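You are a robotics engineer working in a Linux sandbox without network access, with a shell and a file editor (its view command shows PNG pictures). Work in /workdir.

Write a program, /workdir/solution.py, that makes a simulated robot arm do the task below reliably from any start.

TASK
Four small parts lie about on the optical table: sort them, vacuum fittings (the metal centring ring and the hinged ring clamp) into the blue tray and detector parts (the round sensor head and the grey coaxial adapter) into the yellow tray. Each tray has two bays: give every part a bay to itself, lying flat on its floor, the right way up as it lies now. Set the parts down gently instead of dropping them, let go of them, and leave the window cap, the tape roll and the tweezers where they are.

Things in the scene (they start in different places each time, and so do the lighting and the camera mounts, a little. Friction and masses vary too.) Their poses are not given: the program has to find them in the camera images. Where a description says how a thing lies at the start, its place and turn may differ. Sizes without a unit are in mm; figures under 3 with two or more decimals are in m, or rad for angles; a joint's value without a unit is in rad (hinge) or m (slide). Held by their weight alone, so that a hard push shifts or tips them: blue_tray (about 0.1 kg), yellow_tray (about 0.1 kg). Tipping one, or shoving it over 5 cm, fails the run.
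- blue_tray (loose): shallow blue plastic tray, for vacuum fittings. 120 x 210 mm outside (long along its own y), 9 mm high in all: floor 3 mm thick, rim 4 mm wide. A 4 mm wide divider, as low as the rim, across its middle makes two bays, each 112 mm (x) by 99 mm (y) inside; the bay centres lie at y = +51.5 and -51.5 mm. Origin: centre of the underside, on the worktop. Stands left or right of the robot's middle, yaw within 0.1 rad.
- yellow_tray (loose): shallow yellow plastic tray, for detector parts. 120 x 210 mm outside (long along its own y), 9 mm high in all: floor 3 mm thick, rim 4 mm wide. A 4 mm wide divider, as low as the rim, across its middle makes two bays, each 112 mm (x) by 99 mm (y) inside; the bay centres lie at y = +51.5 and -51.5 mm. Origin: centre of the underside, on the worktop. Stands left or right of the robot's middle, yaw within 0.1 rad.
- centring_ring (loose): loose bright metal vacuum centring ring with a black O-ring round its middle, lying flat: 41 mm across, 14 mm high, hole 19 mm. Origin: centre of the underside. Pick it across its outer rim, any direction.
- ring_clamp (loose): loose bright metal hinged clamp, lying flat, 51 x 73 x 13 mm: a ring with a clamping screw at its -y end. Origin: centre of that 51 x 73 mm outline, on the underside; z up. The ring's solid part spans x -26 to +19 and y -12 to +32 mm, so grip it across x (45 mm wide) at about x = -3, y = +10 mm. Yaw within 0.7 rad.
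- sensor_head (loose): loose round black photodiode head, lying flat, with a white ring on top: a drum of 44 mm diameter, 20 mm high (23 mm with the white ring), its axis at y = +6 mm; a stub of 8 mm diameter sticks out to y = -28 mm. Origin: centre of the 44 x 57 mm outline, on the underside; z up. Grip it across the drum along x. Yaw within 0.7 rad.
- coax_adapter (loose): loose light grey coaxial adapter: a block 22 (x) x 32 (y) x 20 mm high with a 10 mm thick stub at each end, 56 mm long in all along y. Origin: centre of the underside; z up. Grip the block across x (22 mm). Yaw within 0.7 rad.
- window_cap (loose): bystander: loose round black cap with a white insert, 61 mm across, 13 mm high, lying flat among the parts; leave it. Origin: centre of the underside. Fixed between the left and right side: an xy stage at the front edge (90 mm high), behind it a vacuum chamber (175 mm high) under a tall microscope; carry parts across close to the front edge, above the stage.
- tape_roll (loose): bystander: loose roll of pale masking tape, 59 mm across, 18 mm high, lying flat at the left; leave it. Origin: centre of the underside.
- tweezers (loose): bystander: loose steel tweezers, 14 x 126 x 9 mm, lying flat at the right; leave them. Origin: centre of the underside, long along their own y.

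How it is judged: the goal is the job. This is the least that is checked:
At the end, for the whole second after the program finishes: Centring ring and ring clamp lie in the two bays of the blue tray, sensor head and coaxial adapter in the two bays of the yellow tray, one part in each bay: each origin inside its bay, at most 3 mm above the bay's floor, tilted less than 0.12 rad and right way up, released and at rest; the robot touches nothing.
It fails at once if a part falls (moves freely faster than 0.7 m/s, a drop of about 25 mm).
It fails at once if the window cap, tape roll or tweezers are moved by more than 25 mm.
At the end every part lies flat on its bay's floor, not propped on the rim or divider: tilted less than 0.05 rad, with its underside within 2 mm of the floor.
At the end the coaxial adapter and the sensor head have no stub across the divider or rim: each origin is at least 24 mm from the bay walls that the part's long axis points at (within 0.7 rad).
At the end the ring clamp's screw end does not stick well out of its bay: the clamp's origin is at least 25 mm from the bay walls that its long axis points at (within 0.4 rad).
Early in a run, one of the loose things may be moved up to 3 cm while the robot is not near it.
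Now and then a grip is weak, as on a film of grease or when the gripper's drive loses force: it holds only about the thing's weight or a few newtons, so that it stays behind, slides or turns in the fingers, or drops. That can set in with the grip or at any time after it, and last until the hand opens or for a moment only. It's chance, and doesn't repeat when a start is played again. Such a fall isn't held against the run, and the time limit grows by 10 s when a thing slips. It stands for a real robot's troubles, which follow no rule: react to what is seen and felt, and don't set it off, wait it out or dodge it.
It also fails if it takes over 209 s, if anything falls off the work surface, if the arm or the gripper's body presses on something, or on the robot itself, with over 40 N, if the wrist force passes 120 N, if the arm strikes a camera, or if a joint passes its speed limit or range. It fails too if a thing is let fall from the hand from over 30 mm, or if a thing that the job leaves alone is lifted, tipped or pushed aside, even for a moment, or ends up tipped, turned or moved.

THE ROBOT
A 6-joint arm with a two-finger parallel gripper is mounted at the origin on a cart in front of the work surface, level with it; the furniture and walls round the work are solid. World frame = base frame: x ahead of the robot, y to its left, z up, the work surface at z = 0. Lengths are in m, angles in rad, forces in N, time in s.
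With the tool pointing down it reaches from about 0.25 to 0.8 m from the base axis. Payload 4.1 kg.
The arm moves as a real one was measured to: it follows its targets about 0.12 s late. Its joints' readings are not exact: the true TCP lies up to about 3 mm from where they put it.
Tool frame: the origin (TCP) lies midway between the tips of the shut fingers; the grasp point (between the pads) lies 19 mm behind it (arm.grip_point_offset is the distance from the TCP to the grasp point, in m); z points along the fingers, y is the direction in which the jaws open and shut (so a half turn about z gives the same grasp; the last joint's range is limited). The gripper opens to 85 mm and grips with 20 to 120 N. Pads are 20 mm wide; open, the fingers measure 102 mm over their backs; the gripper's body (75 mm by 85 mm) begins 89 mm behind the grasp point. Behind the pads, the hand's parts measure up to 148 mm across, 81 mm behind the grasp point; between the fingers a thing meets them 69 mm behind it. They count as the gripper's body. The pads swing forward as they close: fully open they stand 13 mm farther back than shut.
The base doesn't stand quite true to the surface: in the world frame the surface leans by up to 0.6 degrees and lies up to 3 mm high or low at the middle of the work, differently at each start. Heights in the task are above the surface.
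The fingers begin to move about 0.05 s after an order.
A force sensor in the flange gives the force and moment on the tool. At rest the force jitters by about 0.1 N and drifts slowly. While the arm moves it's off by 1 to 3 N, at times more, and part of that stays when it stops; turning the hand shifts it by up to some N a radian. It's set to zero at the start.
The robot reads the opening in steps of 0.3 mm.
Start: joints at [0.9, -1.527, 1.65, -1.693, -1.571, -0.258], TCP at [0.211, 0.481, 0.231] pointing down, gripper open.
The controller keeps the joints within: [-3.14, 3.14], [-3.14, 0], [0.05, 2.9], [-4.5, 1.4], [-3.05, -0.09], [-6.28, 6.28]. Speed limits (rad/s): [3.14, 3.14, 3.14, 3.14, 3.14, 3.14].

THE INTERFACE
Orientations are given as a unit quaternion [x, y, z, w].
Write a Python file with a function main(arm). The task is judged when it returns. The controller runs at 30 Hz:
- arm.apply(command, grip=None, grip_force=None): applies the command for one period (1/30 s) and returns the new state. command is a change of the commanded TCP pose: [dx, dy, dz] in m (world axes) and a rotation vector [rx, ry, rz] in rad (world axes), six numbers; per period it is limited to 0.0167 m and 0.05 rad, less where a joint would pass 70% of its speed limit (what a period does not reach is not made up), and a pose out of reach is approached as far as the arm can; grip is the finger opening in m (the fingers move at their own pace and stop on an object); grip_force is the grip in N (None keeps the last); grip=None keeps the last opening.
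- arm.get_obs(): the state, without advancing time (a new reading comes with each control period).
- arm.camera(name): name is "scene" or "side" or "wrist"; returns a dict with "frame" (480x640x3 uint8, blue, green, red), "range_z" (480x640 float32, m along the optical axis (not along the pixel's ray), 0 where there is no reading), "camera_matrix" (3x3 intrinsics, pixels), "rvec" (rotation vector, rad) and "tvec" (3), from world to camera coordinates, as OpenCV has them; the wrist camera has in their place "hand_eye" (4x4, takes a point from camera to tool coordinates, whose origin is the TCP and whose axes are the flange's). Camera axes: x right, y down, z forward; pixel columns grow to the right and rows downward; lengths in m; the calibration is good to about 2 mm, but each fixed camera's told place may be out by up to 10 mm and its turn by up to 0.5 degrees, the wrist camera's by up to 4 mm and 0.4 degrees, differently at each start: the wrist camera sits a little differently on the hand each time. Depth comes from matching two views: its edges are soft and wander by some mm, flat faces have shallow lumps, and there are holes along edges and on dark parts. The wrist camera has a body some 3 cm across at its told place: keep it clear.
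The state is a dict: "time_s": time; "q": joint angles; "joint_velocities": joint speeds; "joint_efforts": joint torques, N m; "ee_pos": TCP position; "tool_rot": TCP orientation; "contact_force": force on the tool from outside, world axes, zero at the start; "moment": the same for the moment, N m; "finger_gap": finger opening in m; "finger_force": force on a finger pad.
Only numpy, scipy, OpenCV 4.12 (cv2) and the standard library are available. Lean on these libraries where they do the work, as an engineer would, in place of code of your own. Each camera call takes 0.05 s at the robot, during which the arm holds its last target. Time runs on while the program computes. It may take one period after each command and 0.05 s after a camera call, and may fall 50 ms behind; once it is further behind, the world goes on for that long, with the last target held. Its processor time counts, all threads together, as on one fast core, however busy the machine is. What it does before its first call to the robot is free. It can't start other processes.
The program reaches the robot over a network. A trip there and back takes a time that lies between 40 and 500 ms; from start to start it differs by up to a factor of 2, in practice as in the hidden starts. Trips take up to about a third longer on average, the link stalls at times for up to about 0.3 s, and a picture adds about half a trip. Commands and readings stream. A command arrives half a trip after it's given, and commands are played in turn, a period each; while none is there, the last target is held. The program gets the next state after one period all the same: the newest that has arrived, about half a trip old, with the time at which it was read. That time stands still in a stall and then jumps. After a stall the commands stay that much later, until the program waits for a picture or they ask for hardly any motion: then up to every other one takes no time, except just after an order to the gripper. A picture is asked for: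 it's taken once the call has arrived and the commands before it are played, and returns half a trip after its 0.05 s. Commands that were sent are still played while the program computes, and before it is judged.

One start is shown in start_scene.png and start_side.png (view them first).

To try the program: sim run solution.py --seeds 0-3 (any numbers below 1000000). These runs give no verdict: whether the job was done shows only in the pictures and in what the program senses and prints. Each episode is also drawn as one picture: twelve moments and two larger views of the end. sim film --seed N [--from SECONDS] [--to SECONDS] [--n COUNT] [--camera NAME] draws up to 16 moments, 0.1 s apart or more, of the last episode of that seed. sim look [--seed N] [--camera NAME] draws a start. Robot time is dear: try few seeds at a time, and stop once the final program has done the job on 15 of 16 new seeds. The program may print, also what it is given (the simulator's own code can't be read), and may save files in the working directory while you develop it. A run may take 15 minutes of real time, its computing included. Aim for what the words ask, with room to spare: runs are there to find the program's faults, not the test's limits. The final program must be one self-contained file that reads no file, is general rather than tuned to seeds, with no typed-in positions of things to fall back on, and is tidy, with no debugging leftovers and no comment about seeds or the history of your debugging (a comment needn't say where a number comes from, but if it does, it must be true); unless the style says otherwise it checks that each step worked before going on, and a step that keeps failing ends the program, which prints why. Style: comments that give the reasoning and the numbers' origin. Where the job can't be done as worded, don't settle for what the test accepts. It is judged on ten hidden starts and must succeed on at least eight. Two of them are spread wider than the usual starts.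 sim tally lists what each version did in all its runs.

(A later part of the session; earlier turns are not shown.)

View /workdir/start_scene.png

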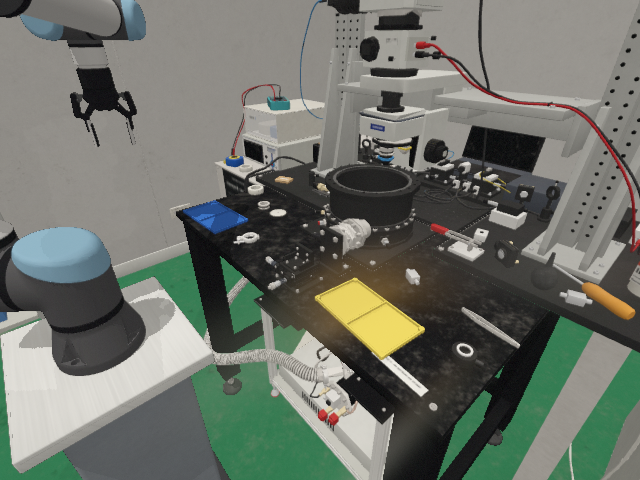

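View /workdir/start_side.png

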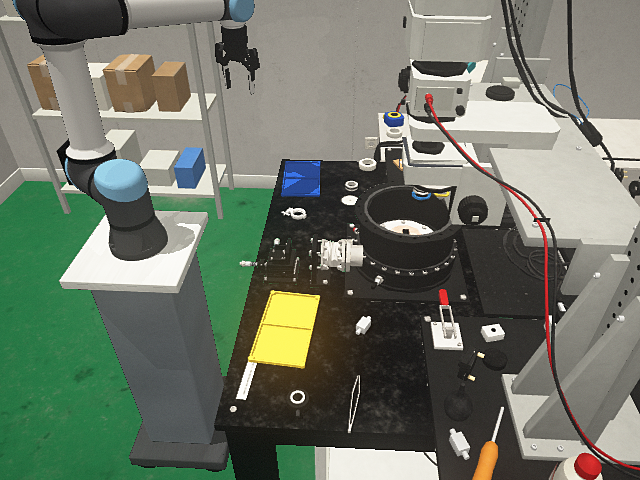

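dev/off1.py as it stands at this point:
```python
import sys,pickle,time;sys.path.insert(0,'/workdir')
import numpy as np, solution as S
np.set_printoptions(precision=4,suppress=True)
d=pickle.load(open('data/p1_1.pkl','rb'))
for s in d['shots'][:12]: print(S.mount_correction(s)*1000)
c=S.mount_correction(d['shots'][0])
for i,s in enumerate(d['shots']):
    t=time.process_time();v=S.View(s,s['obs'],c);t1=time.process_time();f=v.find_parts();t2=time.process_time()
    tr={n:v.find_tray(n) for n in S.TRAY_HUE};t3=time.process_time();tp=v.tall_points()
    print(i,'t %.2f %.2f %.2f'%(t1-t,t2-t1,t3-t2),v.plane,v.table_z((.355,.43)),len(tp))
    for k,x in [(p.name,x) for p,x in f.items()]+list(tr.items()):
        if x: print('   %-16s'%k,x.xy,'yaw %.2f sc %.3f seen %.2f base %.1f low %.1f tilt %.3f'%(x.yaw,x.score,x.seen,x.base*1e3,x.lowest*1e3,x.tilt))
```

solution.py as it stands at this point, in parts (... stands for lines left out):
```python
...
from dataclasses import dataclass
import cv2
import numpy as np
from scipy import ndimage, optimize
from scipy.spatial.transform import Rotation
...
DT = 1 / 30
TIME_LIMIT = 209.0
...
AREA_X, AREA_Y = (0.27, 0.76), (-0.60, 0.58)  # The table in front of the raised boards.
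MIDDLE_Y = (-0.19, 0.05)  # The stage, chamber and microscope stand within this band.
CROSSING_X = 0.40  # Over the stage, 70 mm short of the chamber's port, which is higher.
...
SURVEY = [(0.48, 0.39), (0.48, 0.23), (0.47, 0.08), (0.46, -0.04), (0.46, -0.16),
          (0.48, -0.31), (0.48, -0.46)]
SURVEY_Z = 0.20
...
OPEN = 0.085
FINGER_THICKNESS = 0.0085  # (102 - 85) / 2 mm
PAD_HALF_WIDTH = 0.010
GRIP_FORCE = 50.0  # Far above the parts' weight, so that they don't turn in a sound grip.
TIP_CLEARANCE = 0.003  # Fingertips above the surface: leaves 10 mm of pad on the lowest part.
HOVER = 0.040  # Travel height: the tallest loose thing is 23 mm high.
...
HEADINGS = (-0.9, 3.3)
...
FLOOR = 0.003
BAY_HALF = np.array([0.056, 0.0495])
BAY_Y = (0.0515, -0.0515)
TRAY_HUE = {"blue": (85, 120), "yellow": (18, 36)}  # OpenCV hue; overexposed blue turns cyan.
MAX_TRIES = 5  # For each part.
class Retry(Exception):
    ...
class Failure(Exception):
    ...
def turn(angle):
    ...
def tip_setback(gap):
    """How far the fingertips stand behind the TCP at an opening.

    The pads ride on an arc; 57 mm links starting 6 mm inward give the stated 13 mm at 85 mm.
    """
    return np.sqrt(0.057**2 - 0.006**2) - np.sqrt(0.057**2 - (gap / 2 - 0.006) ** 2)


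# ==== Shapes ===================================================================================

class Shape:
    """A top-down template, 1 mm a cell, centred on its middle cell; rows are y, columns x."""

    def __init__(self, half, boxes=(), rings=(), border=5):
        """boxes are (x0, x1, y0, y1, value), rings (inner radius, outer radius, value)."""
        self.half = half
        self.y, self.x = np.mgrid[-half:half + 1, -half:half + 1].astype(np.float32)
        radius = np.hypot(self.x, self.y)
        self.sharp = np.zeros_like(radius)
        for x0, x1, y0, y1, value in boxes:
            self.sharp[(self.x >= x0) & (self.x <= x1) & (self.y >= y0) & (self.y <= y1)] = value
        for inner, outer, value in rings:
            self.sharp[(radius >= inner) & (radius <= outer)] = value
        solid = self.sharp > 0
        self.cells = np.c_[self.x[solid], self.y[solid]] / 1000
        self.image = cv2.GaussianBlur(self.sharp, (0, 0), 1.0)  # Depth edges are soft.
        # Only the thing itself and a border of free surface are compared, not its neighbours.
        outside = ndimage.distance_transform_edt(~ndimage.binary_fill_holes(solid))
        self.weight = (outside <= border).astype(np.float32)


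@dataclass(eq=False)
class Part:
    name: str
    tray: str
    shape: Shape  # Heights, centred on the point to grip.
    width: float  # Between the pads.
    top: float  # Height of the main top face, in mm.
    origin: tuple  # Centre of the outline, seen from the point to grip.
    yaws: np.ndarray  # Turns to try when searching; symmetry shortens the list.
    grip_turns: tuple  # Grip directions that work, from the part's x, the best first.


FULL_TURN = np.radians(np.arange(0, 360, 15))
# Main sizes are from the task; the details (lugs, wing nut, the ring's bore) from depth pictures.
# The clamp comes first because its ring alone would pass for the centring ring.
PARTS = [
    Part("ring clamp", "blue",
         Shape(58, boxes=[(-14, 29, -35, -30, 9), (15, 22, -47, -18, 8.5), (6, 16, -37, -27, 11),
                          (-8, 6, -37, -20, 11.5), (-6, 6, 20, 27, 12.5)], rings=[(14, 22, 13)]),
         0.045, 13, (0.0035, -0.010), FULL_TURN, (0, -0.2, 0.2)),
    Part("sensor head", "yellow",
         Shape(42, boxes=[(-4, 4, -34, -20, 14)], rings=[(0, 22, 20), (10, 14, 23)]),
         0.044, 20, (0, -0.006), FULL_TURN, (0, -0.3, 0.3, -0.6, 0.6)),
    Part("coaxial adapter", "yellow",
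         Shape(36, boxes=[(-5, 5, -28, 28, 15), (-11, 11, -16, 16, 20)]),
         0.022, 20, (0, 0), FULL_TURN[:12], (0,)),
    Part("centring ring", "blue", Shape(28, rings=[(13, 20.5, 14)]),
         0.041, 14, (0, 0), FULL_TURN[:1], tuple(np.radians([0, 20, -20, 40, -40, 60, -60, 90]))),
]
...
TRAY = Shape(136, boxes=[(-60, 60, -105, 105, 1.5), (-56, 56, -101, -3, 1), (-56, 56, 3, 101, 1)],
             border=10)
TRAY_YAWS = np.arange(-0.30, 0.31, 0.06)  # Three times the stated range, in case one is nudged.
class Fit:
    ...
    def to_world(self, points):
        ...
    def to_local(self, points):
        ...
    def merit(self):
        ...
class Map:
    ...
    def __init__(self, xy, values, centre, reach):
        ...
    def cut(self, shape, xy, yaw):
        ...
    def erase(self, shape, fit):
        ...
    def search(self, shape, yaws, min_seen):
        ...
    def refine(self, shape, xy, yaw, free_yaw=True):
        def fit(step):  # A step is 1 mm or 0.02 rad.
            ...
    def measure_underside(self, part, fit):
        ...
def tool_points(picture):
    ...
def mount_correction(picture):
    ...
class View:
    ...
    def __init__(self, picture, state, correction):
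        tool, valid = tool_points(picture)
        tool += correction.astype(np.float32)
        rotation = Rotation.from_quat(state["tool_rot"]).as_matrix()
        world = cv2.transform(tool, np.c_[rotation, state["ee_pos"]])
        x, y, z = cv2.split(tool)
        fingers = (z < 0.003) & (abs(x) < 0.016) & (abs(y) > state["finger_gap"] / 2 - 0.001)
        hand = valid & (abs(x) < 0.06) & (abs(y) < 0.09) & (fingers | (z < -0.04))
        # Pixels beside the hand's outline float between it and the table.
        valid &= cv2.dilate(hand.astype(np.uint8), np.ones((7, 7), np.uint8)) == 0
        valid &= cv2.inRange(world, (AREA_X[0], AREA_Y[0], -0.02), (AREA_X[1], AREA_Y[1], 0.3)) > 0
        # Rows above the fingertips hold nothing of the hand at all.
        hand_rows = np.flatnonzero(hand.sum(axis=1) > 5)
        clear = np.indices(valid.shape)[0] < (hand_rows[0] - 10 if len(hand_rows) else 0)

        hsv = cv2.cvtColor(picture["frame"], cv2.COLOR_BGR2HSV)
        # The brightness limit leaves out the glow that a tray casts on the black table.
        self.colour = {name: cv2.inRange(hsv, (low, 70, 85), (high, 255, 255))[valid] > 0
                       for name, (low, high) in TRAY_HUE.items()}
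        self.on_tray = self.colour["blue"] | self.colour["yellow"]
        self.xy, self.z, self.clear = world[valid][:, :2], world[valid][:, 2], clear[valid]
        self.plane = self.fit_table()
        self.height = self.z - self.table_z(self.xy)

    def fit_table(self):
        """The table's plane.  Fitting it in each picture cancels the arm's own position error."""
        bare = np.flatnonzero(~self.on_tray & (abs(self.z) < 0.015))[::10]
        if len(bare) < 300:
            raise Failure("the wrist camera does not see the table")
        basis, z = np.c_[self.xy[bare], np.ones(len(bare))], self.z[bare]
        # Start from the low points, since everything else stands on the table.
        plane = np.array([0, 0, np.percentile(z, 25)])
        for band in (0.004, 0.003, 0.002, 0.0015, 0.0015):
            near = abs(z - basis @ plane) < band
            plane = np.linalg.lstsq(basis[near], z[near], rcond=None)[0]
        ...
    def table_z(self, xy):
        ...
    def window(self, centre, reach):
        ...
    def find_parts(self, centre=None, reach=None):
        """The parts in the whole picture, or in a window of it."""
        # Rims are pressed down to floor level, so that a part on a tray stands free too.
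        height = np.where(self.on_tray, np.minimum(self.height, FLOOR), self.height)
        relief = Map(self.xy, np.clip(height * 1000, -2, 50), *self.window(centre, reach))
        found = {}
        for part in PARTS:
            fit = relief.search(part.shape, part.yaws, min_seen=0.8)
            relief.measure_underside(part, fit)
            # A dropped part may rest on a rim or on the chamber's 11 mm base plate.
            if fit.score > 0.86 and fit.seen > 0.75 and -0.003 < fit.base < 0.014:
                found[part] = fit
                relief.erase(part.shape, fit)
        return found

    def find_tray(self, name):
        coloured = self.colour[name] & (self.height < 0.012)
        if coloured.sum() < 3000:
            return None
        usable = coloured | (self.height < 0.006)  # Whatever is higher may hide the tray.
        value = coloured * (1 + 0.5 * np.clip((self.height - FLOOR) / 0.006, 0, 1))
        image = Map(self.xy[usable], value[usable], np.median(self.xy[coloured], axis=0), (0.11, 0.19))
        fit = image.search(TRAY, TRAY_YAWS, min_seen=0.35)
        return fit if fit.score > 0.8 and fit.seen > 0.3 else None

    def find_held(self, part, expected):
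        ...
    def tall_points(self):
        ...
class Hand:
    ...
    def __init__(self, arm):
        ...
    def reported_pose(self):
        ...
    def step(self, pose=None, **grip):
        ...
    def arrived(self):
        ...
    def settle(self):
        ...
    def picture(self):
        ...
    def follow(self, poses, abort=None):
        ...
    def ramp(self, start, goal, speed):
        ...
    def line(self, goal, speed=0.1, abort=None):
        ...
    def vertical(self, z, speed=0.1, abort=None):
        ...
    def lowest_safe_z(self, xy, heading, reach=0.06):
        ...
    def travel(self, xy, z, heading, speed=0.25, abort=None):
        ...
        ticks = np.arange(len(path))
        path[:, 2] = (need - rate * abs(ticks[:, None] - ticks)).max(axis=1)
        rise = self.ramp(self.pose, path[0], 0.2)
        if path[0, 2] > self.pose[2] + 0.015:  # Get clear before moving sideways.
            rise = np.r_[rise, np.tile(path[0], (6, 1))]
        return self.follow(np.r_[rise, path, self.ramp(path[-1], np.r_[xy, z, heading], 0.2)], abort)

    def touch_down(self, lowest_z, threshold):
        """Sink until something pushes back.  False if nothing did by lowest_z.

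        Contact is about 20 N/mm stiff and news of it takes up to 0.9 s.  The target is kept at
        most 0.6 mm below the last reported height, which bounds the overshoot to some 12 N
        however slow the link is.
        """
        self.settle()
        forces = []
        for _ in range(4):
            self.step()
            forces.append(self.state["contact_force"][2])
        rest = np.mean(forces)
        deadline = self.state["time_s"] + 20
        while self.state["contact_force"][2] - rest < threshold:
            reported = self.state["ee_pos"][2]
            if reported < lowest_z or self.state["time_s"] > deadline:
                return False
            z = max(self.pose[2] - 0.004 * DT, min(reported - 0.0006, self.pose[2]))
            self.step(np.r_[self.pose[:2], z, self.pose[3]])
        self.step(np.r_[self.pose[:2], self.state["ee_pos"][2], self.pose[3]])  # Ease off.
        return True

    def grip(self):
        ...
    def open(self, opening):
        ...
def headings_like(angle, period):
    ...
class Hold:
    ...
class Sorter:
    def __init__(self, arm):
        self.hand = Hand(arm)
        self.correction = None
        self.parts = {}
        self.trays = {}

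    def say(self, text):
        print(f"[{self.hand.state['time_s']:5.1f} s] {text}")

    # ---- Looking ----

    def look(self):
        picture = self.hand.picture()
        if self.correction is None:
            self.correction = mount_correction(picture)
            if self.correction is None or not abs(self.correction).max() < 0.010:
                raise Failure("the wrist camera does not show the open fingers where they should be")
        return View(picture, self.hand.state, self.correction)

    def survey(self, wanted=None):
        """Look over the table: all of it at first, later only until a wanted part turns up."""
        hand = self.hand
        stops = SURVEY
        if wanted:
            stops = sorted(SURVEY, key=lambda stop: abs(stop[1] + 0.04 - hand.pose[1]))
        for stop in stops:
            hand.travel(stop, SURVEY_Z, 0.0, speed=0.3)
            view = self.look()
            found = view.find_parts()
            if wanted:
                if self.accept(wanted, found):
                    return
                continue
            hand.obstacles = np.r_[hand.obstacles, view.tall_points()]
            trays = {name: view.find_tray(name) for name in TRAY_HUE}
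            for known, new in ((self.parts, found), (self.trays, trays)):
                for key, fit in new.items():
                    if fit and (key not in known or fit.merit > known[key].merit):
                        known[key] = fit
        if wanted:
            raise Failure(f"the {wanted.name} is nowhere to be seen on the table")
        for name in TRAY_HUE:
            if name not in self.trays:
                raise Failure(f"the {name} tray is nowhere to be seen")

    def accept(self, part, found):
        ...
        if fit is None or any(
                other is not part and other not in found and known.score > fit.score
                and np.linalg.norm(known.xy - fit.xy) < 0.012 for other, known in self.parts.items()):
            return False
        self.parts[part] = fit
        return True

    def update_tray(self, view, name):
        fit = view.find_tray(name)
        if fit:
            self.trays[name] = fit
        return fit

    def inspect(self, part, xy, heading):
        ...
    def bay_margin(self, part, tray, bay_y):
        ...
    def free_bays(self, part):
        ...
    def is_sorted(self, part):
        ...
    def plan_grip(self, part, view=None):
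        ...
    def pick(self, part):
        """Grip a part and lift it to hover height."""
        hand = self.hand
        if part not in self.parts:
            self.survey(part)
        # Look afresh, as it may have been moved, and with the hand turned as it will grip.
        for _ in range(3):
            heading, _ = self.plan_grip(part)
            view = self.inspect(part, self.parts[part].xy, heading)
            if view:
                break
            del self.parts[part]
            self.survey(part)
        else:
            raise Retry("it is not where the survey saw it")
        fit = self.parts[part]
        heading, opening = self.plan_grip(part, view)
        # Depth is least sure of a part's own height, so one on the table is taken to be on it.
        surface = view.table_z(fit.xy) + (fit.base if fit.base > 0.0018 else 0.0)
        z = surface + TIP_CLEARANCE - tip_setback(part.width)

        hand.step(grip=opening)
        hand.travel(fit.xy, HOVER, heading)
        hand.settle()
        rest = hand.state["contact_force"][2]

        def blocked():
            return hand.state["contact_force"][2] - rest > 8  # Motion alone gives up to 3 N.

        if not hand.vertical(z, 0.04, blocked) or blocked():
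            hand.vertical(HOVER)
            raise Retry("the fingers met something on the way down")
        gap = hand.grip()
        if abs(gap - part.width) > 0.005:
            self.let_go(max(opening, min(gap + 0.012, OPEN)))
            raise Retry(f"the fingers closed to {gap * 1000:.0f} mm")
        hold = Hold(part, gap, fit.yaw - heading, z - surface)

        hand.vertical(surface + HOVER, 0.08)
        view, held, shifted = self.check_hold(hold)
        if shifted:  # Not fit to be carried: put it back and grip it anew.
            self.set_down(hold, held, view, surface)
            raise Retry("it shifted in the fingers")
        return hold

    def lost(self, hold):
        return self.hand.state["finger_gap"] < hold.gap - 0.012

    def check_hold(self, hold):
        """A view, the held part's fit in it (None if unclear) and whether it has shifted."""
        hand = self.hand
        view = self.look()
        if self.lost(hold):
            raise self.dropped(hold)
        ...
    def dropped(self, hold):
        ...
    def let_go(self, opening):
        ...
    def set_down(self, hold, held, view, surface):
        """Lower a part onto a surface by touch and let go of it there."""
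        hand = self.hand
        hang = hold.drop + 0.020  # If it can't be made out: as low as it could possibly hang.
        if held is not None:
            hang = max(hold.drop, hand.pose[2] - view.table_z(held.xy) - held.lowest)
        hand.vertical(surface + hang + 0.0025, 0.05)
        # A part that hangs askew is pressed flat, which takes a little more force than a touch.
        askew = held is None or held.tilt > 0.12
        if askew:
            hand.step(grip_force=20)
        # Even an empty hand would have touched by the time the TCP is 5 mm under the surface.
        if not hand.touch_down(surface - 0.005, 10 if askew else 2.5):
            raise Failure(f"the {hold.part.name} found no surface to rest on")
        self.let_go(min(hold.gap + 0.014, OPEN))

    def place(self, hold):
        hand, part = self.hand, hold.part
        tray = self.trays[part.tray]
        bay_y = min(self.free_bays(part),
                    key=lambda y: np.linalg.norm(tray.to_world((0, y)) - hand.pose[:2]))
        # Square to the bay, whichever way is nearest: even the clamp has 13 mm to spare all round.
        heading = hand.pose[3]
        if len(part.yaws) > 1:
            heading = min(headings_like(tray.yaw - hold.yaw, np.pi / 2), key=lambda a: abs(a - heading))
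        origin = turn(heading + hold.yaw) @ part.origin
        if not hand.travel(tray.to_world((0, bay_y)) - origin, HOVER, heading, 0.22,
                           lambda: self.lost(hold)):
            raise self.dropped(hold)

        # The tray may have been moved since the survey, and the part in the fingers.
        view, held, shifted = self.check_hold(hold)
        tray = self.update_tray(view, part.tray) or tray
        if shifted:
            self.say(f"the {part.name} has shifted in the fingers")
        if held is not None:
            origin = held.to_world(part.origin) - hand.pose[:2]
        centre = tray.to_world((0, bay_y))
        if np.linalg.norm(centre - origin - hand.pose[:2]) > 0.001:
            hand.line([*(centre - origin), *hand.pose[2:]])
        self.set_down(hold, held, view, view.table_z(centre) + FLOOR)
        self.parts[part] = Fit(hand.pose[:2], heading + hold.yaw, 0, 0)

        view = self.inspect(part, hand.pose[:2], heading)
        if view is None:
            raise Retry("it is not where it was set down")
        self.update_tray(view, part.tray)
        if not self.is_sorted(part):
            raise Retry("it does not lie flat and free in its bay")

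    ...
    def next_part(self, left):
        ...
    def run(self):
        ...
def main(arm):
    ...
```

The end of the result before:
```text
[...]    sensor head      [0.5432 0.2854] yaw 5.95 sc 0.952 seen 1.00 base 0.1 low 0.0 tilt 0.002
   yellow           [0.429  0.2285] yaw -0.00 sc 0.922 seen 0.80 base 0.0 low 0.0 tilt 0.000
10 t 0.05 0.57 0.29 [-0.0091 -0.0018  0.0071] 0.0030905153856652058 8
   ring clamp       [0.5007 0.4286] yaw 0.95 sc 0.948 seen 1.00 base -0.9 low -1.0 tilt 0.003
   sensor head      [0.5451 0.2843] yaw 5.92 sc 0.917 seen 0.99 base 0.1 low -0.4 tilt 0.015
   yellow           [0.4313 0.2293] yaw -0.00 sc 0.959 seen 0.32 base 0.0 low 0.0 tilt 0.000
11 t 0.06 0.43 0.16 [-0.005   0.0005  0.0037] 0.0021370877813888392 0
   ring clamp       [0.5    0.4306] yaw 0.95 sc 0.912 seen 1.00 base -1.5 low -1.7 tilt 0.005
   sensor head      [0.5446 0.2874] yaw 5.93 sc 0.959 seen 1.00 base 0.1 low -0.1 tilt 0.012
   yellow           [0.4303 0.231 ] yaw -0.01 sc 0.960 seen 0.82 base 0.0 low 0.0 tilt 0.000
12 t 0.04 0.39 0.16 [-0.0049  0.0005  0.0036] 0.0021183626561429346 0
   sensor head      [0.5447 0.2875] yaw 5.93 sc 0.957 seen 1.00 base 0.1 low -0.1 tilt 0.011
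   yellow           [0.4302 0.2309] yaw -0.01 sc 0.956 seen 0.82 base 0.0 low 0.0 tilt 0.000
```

```bash
cd /workdir; cat > dev/off2.py <<'E'
import sys,pickle,time;sys.path.insert(0,'/workdir')
import numpy as np, solution as S, cv2
np.set_printoptions(precision=3,suppress=True)
d=pickle.load(open('data/p1_1.pkl','rb'))
c=S.mount_correction(d['shots'][0]);ims=[]
for i in (0,1,7,10): s=d['shots'][i];print(S.View(s,s['obs'],c).tall_points()[::3])
for i in (0,2,4,6,9,10):
    s=d['shots'][i];hsv=cv2.cvtColor(s['frame'],cv2.COLOR_BGR2HSV);im=s['frame'].copy()
    for l,h in S.TRAY_HUE.values(): im[cv2.inRange(hsv,(l,70,85),(h,255,255))>0]=(0,0,255)
    ims.append(im)
hsv=cv2.cvtColor(d['shots'][4]['frame'],cv2.COLOR_BGR2HSV);print(hsv[260,255:300:3])
cv2.imwrite('pics/a.png',np.vstack([np.hstack(ims[:3]),np.hstack(ims[3:])]))
E
python3 dev/off2.py
```

View /workdir/pics/a.png

```text
[[0.71  0.44  0.031]
 [0.72  0.43  0.032]
 [0.72  0.46  0.031]
 [0.73  0.42  0.032]
 [0.73  0.45  0.032]
 [0.74  0.41  0.032]
 [0.74  0.44  0.032]
 [0.75  0.4   0.031]
 [0.75  0.43  0.032]
 [0.75  0.46  0.031]]
[[0.76  0.21  0.028]
 [0.76  0.24  0.027]
 [0.76  0.27  0.028]]
[[ 0.63  -0.18   0.048]
 [ 0.64  -0.17   0.047]]
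[[0.71  0.44  0.032]
 [0.72  0.43  0.032]
 [0.73  0.41  0.03 ]]
[[ 95 124 255]
 [ 95 127 255]
 [ 95 126 255]
 [ 95 125 255]
 [ 99 143 255]
 [ 95 127 255]
 [110 179 219]
 [117 108 109]
 [116 108 106]
 [117 110 109]
 [115 103 104]
 [119 105 102]
 [117 100 102]
 [117  74 107]
 [118  75 105]]
```

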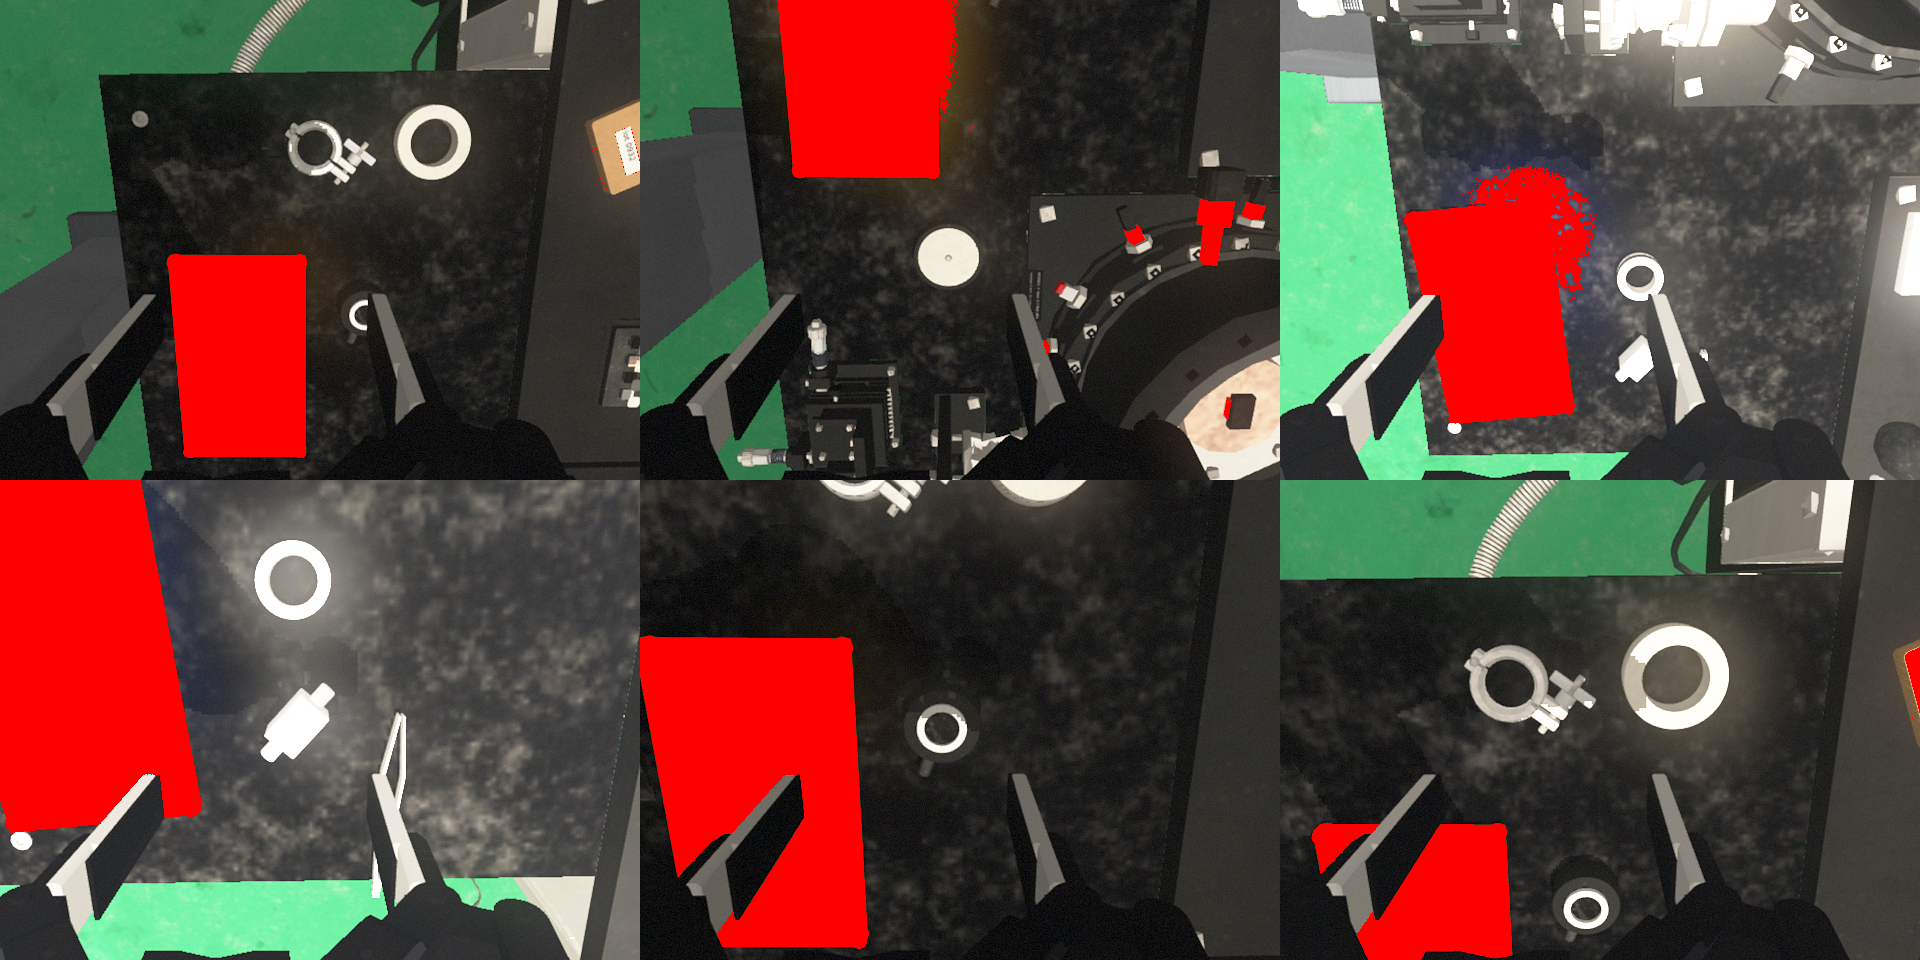

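```bash
cd /workdir; python3 - <<'E'
s=open('solution.py').read()
def rep(a,b):
    global s
    assert s.count(a)==1,a
    s=s.replace(a,b)
rep('''        hsv = cv2.cvtColor(picture["frame"], cv2.COLOR_BGR2HSV)
        # The brightness limit leaves out the glow that a tray casts on the black table.
        self.colour = {name: cv2.inRange(hsv, (low, 70, 85), (high, 255, 255))[valid] > 0
                       for name, (low, high) in TRAY_HUE.items()}
        self.on_tray = self.colour["blue"] | self.colour["yellow"]
        self.xy, self.z, self.clear = world[valid][:, :2], world[valid][:, 2], clear[valid]
        self.plane = self.fit_table()
        self.height = self.z - self.table_z(self.xy)

    def fit_table(self):
        """The table's plane.  Fitting it in each picture cancels the arm's own position error."""
        bare = np.flatnonzero(~self.on_tray & (abs(self.z) < 0.015))[::10]
''','''        self.xy, self.z, self.clear = world[valid][:, :2], world[valid][:, 2], clear[valid]

        hsv = cv2.cvtColor(picture["frame"], cv2.COLOR_BGR2HSV)
        colour = {name: cv2.inRange(hsv, (low, 60, 70), (high, 255, 255))[valid] > 0
                  for name, (low, high) in TRAY_HUE.items()}
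        self.plane = self.fit_table(~colour["blue"] & ~colour["yellow"])
        self.height = self.z - self.table_z(self.xy)
        # A bright tray's glow tints the table and the parts too, so its height has to agree.
        tray_high = (self.height > FLOOR / 2) & (self.height < 0.0105)
        self.tray = {name: mask & tray_high for name, mask in colour.items()}

    def fit_table(self, plain):
        """The table's plane.  Fitting it in each picture cancels the arm's own position error."""
        bare = np.flatnonzero(plain & (abs(self.z) < 0.015))[::10]
''')
rep("np.where(self.on_tray, np.minimum(self.height, FLOOR), self.height)",'np.where(self.tray["blue"] | self.tray["yellow"], FLOOR, self.height)')
rep("coloured = self.colour[name] & (self.height < 0.012)","coloured = self.tray[name]")
rep("rings=[(14, 22, 13)]),\n         0.045, 13,","rings=[(14, 22, 12)]),\n         0.045, 12,")
rep("(-6, 6, 20, 27, 12.5)","(-6, 6, 20, 27, 12)")
rep("rings=[(13, 20.5, 14)]),\n         0.041, 14,","rings=[(13, 20.5, 13.5)]),\n         0.041, 13.5,")
rep('''    def look(self):
        picture = self.hand.picture()
        if self.correction is None:
            self.correction = mount_correction(picture)
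            if self.correction is None or not abs(self.correction).max() < 0.010:
                raise Failure("the wrist camera does not show the open fingers where they should be")
        return View(picture, self.hand.state, self.correction)
''','''    def look(self):
        picture = self.hand.picture()
        # One picture places the fingertips to about 0.5 mm; the survey's together do better.
        if len(self.corrections) < len(SURVEY) and self.hand.state["finger_gap"] > OPEN - 0.001:
            correction = mount_correction(picture)
            if correction is not None and abs(correction).max() < 0.010:
                self.corrections.append(correction)
        correction = np.median(self.corrections or [np.zeros(3)], axis=0)
        return View(picture, self.hand.state, correction)
''')
rep("        self.correction = None\n","        self.corrections = []\n")
rep('''        for name in TRAY_HUE:
            if name not in self.trays:''','''        if not self.corrections:
            raise Failure("the wrist camera does not show the open fingers where they should be")
        for name in TRAY_HUE:
            if name not in self.trays:''')
open('solution.py','w').write(s)
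E
cat > dev/wrap.py <<'E'

# ---------------- dev recorder
import pickle, os, time as _t
_main=main
def _f(x): return None if x is None else '%s yaw %.2f sc %.3f seen %.2f base %.1f tilt %.3f'%(np.round(x.xy*1000,1),x.yaw,x.score,x.seen,x.base*1e3,x.tilt)
def main(arm):
    log=[];shots=[];S=Sorter(arm);H=S.hand;ev=[]
    def note(t): ev.append('%.1f %s'%(H.state['time_s'],t))
    st=H.step
    def step(pose=None,**g):
        st(pose,**g);s=H.state;log.append(np.r_[s['time_s'],H.pose,s['ee_pos'],s['contact_force'],s['finger_gap'],s['finger_force']])
    H.step=step
    pic=H.picture
    def picture():
        p=pic();q=dict(p);q['obs']=H.state;q['pose']=H.pose.copy();shots.append(q);return p
    H.picture=picture
    def tap(o,n,fmt):
        f=getattr(o,n)
        def g(*a,**k):
            r=f(*a,**k);note('#%d %s %s'%(len(shots)-1,n,fmt(r,*a)));return r
        setattr(o,n,g)
    tap(S,'check_hold',lambda r,h:'%s shifted %s dxy %s dbase %s'%(_f(r[1]),r[2],r[1] and np.round((r[1].xy-H.pose[:2])*1e3,1),r[1] and round((r[1].base-(H.pose[2]-h.drop-r[0].table_z(H.pose[:2])))*1e3,1)))
    tap(S,'inspect',lambda r,p,*a:'%s %s %s'%(p.name,r is not None,_f(S.parts.get(p))))
    tap(S,'update_tray',lambda r,*a:_f(r))
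    tap(S,'plan_grip',lambda r,*a:np.round(r,3))
    tap(H,'grip',lambda r:'%.1f mm F %.0f'%(r*1e3,H.state['finger_force']))
    tap(H,'touch_down',lambda r,l,t:'%s z-surface %.1f'%(r,(H.pose[2]-l-.005)*1e3))
    tap(S,'survey',lambda r,*a:str(np.round(np.median(S.corrections,0)*1e3,1))+''.join('\n      %s %s'%(getattr(k,'name',k),_f(v)) for k,v in {**S.parts,**S.trays}.items()))
    say=S.say
    S.say=lambda t:(note('** '+t),say(t))
    try:
        try: S.run()
        except Failure as e: S.say('stopped: %s'%e)
        EXTRA(S,note)
    finally:
        tag='/workdir/data/r%d_%d'%(_t.time()%1e6,os.getpid())
        print(tag)
        open(tag+'.txt','w').write('\n'.join(ev)+'\n')
        pickle.dump(dict(log=np.array(log),shots=shots,corr=np.median(S.corrections,0),obstacles=H.obstacles),open(tag+'.pkl','wb'))
def EXTRA(S,note): pass
E
cat > dev/touch.py <<'E'
def EXTRA(S,note):
    H=S.hand
    if H.state['time_s']>185: return
    t=S.trays['yellow' if S.trays['yellow'].xy[1]*H.pose[1]>0 else 'blue'];xy=t.to_world((.04,.08))
    H.step(grip=OPEN);H.travel(xy-(0,.045),.06,0.);v=S.look();H.step(grip=0.);z=v.table_z(xy)+FLOOR
    H.travel(xy,HOVER,0.);H.vertical(z+.004,.05);note('tip test');H.touch_down(z-.005,2.5);H.vertical(.05)
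E
OPENBLAS_NUM_THREADS=1 python3 dev/off1.py | grep -E "blue|yellow"; cat solution.py dev/wrap.py dev/touch.py > dev/rec.py; time sim run dev/rec.py --seeds 1-2; cat data/r*.txt
```

```text
   yellow           [0.4307 0.2284] yaw -0.01 sc 0.934 seen 1.00 base 0.0 low 0.0 tilt 0.000
   yellow           [0.4285 0.2293] yaw -0.01 sc 0.970 seen 0.99 base 0.0 low 0.0 tilt 0.000
   yellow           [0.4268 0.2306] yaw -0.01 sc 0.978 seen 0.64 base 0.0 low 0.0 tilt 0.000
   blue             [ 0.4107 -0.3755] yaw 0.11 sc 0.970 seen 0.52 base 0.0 low 0.0 tilt 0.000
   blue             [ 0.4088 -0.3762] yaw 0.10 sc 0.930 seen 0.96 base 0.0 low 0.0 tilt 0.000
   blue             [ 0.407  -0.3752] yaw 0.10 sc 0.957 seen 1.00 base 0.0 low 0.0 tilt 0.000
   blue             [ 0.4077 -0.377 ] yaw 0.10 sc 0.954 seen 0.70 base 0.0 low 0.0 tilt 0.000
   blue             [ 0.4086 -0.3758] yaw 0.10 sc 0.965 seen 0.61 base 0.0 low 0.0 tilt 0.000
   yellow           [0.4276 0.2287] yaw -0.01 sc 0.960 seen 0.70 base 0.0 low 0.0 tilt 0.000
   yellow           [0.429  0.2285] yaw -0.00 sc 0.921 seen 0.80 base 0.0 low 0.0 tilt 0.000
   yellow           [0.4314 0.2292] yaw -0.00 sc 0.957 seen 0.32 base 0.0 low 0.0 tilt 0.000
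   yellow           [0.4301 0.2309] yaw -0.01 sc 0.978 seen 0.82 base 0.0 low 0.0 tilt 0.000
   yellow           [0.4299 0.2309] yaw -0.01 sc 0.977 seen 0.82 base 0.0 low 0.0 tilt 0.000
seed 1: ran (100.12 s, 3.38 s of it while the program computed)
  peaks (forces smoothed over 0.04 s; joint_speed as a share of its limit): {'wrist_N': 10.17, 'joint_speed': 0.36}
  printed:
    [ 31.6 s] the coaxial adapter is in the yellow tray
    [ 40.4 s] the sensor head has shifted in the fingers
    [ 58.8 s] the sensor head is in the yellow tray
    [ 65.9 s] the ring clamp needs another try: the fingers closed to 40 mm
    [ 72.0 s] the ring clamp needs another try: the fingers closed to 40 mm
    [ 78.3 s] the ring clamp needs another try: the fingers closed to 40 mm
    [ 84.5 s] the ring clamp needs another try: the fingers closed to 40 mm
    [ 90.7 s] the ring clamp needs another try: the fingers closed to 40 mm
    [ 90.7 s] stopped: the ring clamp failed 5 times
    /workdir/data/r216540_1179
seed 2: ran (56.98 s, 2.61 s of it while the program computed)
  peaks (forces smoothed over 0.04 s; joint_speed as a share of its limit): {'wrist_N': 8.61, 'joint_speed': 0.34}
  printed:
    [ 20.3 s] the ring clamp needs another try: the fingers closed to 40 mm
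    [ 26.3 s] the ring clamp needs another try: the fingers closed to 40 mm
    [ 32.8 s] the ring clamp needs another try: the fingers closed to 40 mm
    [ 39.1 s] the ring clamp needs another try: the fingers closed to 40 mm
    [ 45.7 s] the ring clamp needs another try: it slipped out of the fingers
    [ 45.7 s] stopped: the ring clamp failed 5 times
    /workdir/data/r216460_1180
seed 1 drawn, picture: /workdir/pics/film_4_1.png
seed 2 drawn, picture: /workdir/pics/film_4_2.png
2 run
13.1 #6 survey [ 1.8 -0.8 -2.5]
      sensor head [604.5 334.4] yaw 2.87 sc 0.966 seen 1.00 base 0.2 tilt 0.017
      coaxial adapter [476.1 185.9] yaw 1.31 sc 0.987 seen 1.00 base -0.1 tilt 0.008
      centring ring [ 598.9 -262.8] yaw 0.00 sc 0.967 seen 1.00 base -0.1 tilt 0.010
      ring clamp [ 603.  -348.9] yaw 1.06 sc 0.932 seen 0.99 base -0.2 tilt 0.014
      blue [474.6 363.9] yaw -0.07 sc 0.961 seen 1.00 base 0.0 tilt 0.000
      yellow [ 434.5 -282.6] yaw -0.08 sc 0.967 seen 1.00 base 0.0 tilt 0.000
13.1 #6 plan_grip [1.057 0.065]
15.4 #7 inspect ring clamp True [ 602.  -350.7] yaw 1.05 sc 0.934 seen 1.00 base -0.0 tilt 0.001
15.4 #7 plan_grip [1.048 0.065]
19.0 #7 grip 39.6 mm F 50
20.3 ** the ring clamp needs another try: the fingers closed to 40 mm
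20.3 #7 plan_grip [1.048 0.065]
21.6 #8 inspect ring clamp True [ 602.2 -350.9] yaw 1.05 sc 0.931 seen 1.00 base 0.0 tilt 0.004
21.6 #8 plan_grip [1.051 0.065]
25.1 #8 grip 39.6 mm F 50
26.3 ** the ring clamp needs another try: the fingers closed to 40 mm
26.3 #8 plan_grip [1.051 0.065]
27.6 #9 inspect ring clamp True [ 602.3 -351.1] yaw 1.05 sc 0.934 seen 1.00 base 0.0 tilt 0.002
27.6 #9 plan_grip [1.054 0.065]
31.4 #9 grip 39.6 mm F 50
32.8 ** the ring clamp needs another try: the fingers closed to 40 mm
32.8 #9 plan_grip [1.054 0.065]
34.1 #10 inspect ring clamp True [ 602.5 -351.3] yaw 1.06 sc 0.930 seen 1.00 base 0.0 tilt 0.001
34.1 #10 plan_grip [1.058 0.065]
37.8 #10 grip 39.6 mm F 50
39.1 ** the ring clamp needs another try: the fingers closed to 40 mm
39.1 #10 plan_grip [1.058 0.065]
40.5 #11 inspect ring clamp True [ 602.4 -351.4] yaw 1.05 sc 0.932 seen 1.00 base 0.0 tilt 0.005
40.5 #11 plan_grip [1.053 0.065]
44.2 #11 grip 44.0 mm F 2
45.7 ** the ring clamp needs another try: it slipped out of the fingers
45.7 ** stopped: the ring clamp failed 5 times
51.9 tip test
54.6 #13 touch_down True z-surface -0.5
13.6 #6 survey [ 0.5  2.3 -0.8]
      ring clamp [500.8 429.1] yaw 0.95 sc 0.932 seen 1.00 base -0.3 tilt 0.005
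      sensor head [543.2 286.9] yaw 5.94 sc 0.977 seen 1.00 base 0.1 tilt 0.007
      centring ring [ 538.2 -332.8] yaw 0.00 sc 0.969 seen 1.00 base 0.0 tilt 0.014
      coaxial adapter [ 540.2 -413.6] yaw 2.42 sc 0.985 seen 1.00 base -0.0 tilt 0.002
      yellow [428.2 229.4] yaw -0.01 sc 0.970 seen 1.00 base 0.0 tilt 0.000
      blue [ 406.6 -375.5] yaw 0.10 sc 0.965 seen 0.84 base 0.0 tilt 0.000
13.6 #6 plan_grip [-0.723  0.042]
15.7 #7 inspect coaxial adapter True [ 538.9 -413.6] yaw 2.42 sc 0.984 seen 1.00 base -0.1 tilt 0.013
15.7 #7 plan_grip [-0.725  0.042]
19.4 #7 grip 20.7 mm F 21
20.9 #8 check_hold [ 538.9 -411.8] yaw 2.39 sc 0.675 seen 0.82 base 36.7 tilt 0.012 shifted False dxy [-0.   1.8] dbase 0.0
24.9 #9 check_hold [426.4 179. ] yaw 3.11 sc 0.675 seen 0.82 base 35.8 tilt 0.022 shifted False dxy [-1.5  1.1] dbase 0.1
24.9 #9 update_tray [428.  229.5] yaw -0.01 sc 0.964 seen 0.73 base 0.0 tilt 0.000
29.1 #9 touch_down True z-surface 3.0
31.6 #10 inspect coaxial adapter True [427.8 177.4] yaw -0.00 sc 0.985 seen 1.00 base 2.9 tilt 0.012
31.6 #10 update_tray [427.4 230.3] yaw -0.01 sc 0.971 seen 0.64 base 0.0 tilt 0.000
31.6 ** the coaxial adapter is in the yellow tray
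31.6 #10 plan_grip [-0.339  0.064]
33.6 #11 inspect sensor head True [542.2 286. ] yaw 5.94 sc 0.971 seen 1.00 base 0.1 tilt 0.006
33.6 #11 plan_grip [-0.341  0.064]
37.2 #11 grip 40.3 mm F 51
38.7 #12 check_hold [542.4 288.3] yaw 6.95 sc 0.641 seen 0.90 base 39.3 tilt 0.050 shifted False dxy [0.2 2.3] dbase 0.6
40.4 #13 check_hold None shifted True dxy None dbase None
40.4 #13 update_tray [429.4 230.6] yaw -0.01 sc 0.974 seen 0.51 base 0.0 tilt 0.000
40.4 ** the sensor head has shifted in the fingers
56.3 #13 touch_down True z-surface -1.9
58.8 #14 inspect sensor head True [429.1 288.1] yaw -0.02 sc 0.977 seen 1.00 base 3.1 tilt 0.005
58.8 #14 update_tray [428.8 229.6] yaw -0.01 sc 0.930 seen 0.88 base 0.0 tilt 0.000
58.8 ** the sensor head is in the yellow tray
58.8 #14 plan_grip [0.95  0.065]
61.1 #15 inspect ring clamp True [501.3 428.1] yaw 0.95 sc 0.930 seen 1.00 base 0.0 tilt 0.005
61.1 #15 plan_grip [0.951 0.065]
64.6 #15 grip 39.8 mm F 50
65.9 ** the ring clamp needs another try: the fingers closed to 40 mm
65.9 #15 plan_grip [0.951 0.065]
67.3 #16 inspect ring clamp True [500.9 427.4] yaw 0.95 sc 0.934 seen 1.00 base 0.1 tilt 0.009
67.3 #16 plan_grip [0.949 0.065]
70.8 #16 grip 39.8 mm F 50
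72.0 ** the ring clamp needs another try: the fingers closed to 40 mm
72.0 #16 plan_grip [0.949 0.065]
73.5 #17 inspect ring clamp True [500.4 426.7] yaw 0.95 sc 0.933 seen 1.00 base 0.0 tilt 0.008
73.5 #17 plan_grip [0.948 0.065]
77.0 #17 grip 39.8 mm F 50
78.3 ** the ring clamp needs another try: the fingers closed to 40 mm
78.3 #17 plan_grip [0.948 0.065]
79.6 #18 inspect ring clamp True [500.  426.1] yaw 0.95 sc 0.935 seen 1.00 base 0.1 tilt 0.007
79.6 #18 plan_grip [0.947 0.065]
83.2 #18 grip 39.8 mm F 50
84.5 ** the ring clamp needs another try: the fingers closed to 40 mm
84.5 #18 plan_grip [0.947 0.065]
85.9 #19 inspect ring clamp True [499.6 425.2] yaw 0.95 sc 0.934 seen 1.00 base 0.0 tilt 0.007
85.9 #19 plan_grip [0.949 0.065]
89.5 #19 grip 39.8 mm F 50
90.7 ** the ring clamp needs another try: the fingers closed to 40 mm
90.7 ** stopped: the ring clamp failed 5 times
94.7 tip test
97.7 #20 touch_down True z-surface -0.1

real	3m42.642s
user	0m0.055s
sys	0m0.020s
```

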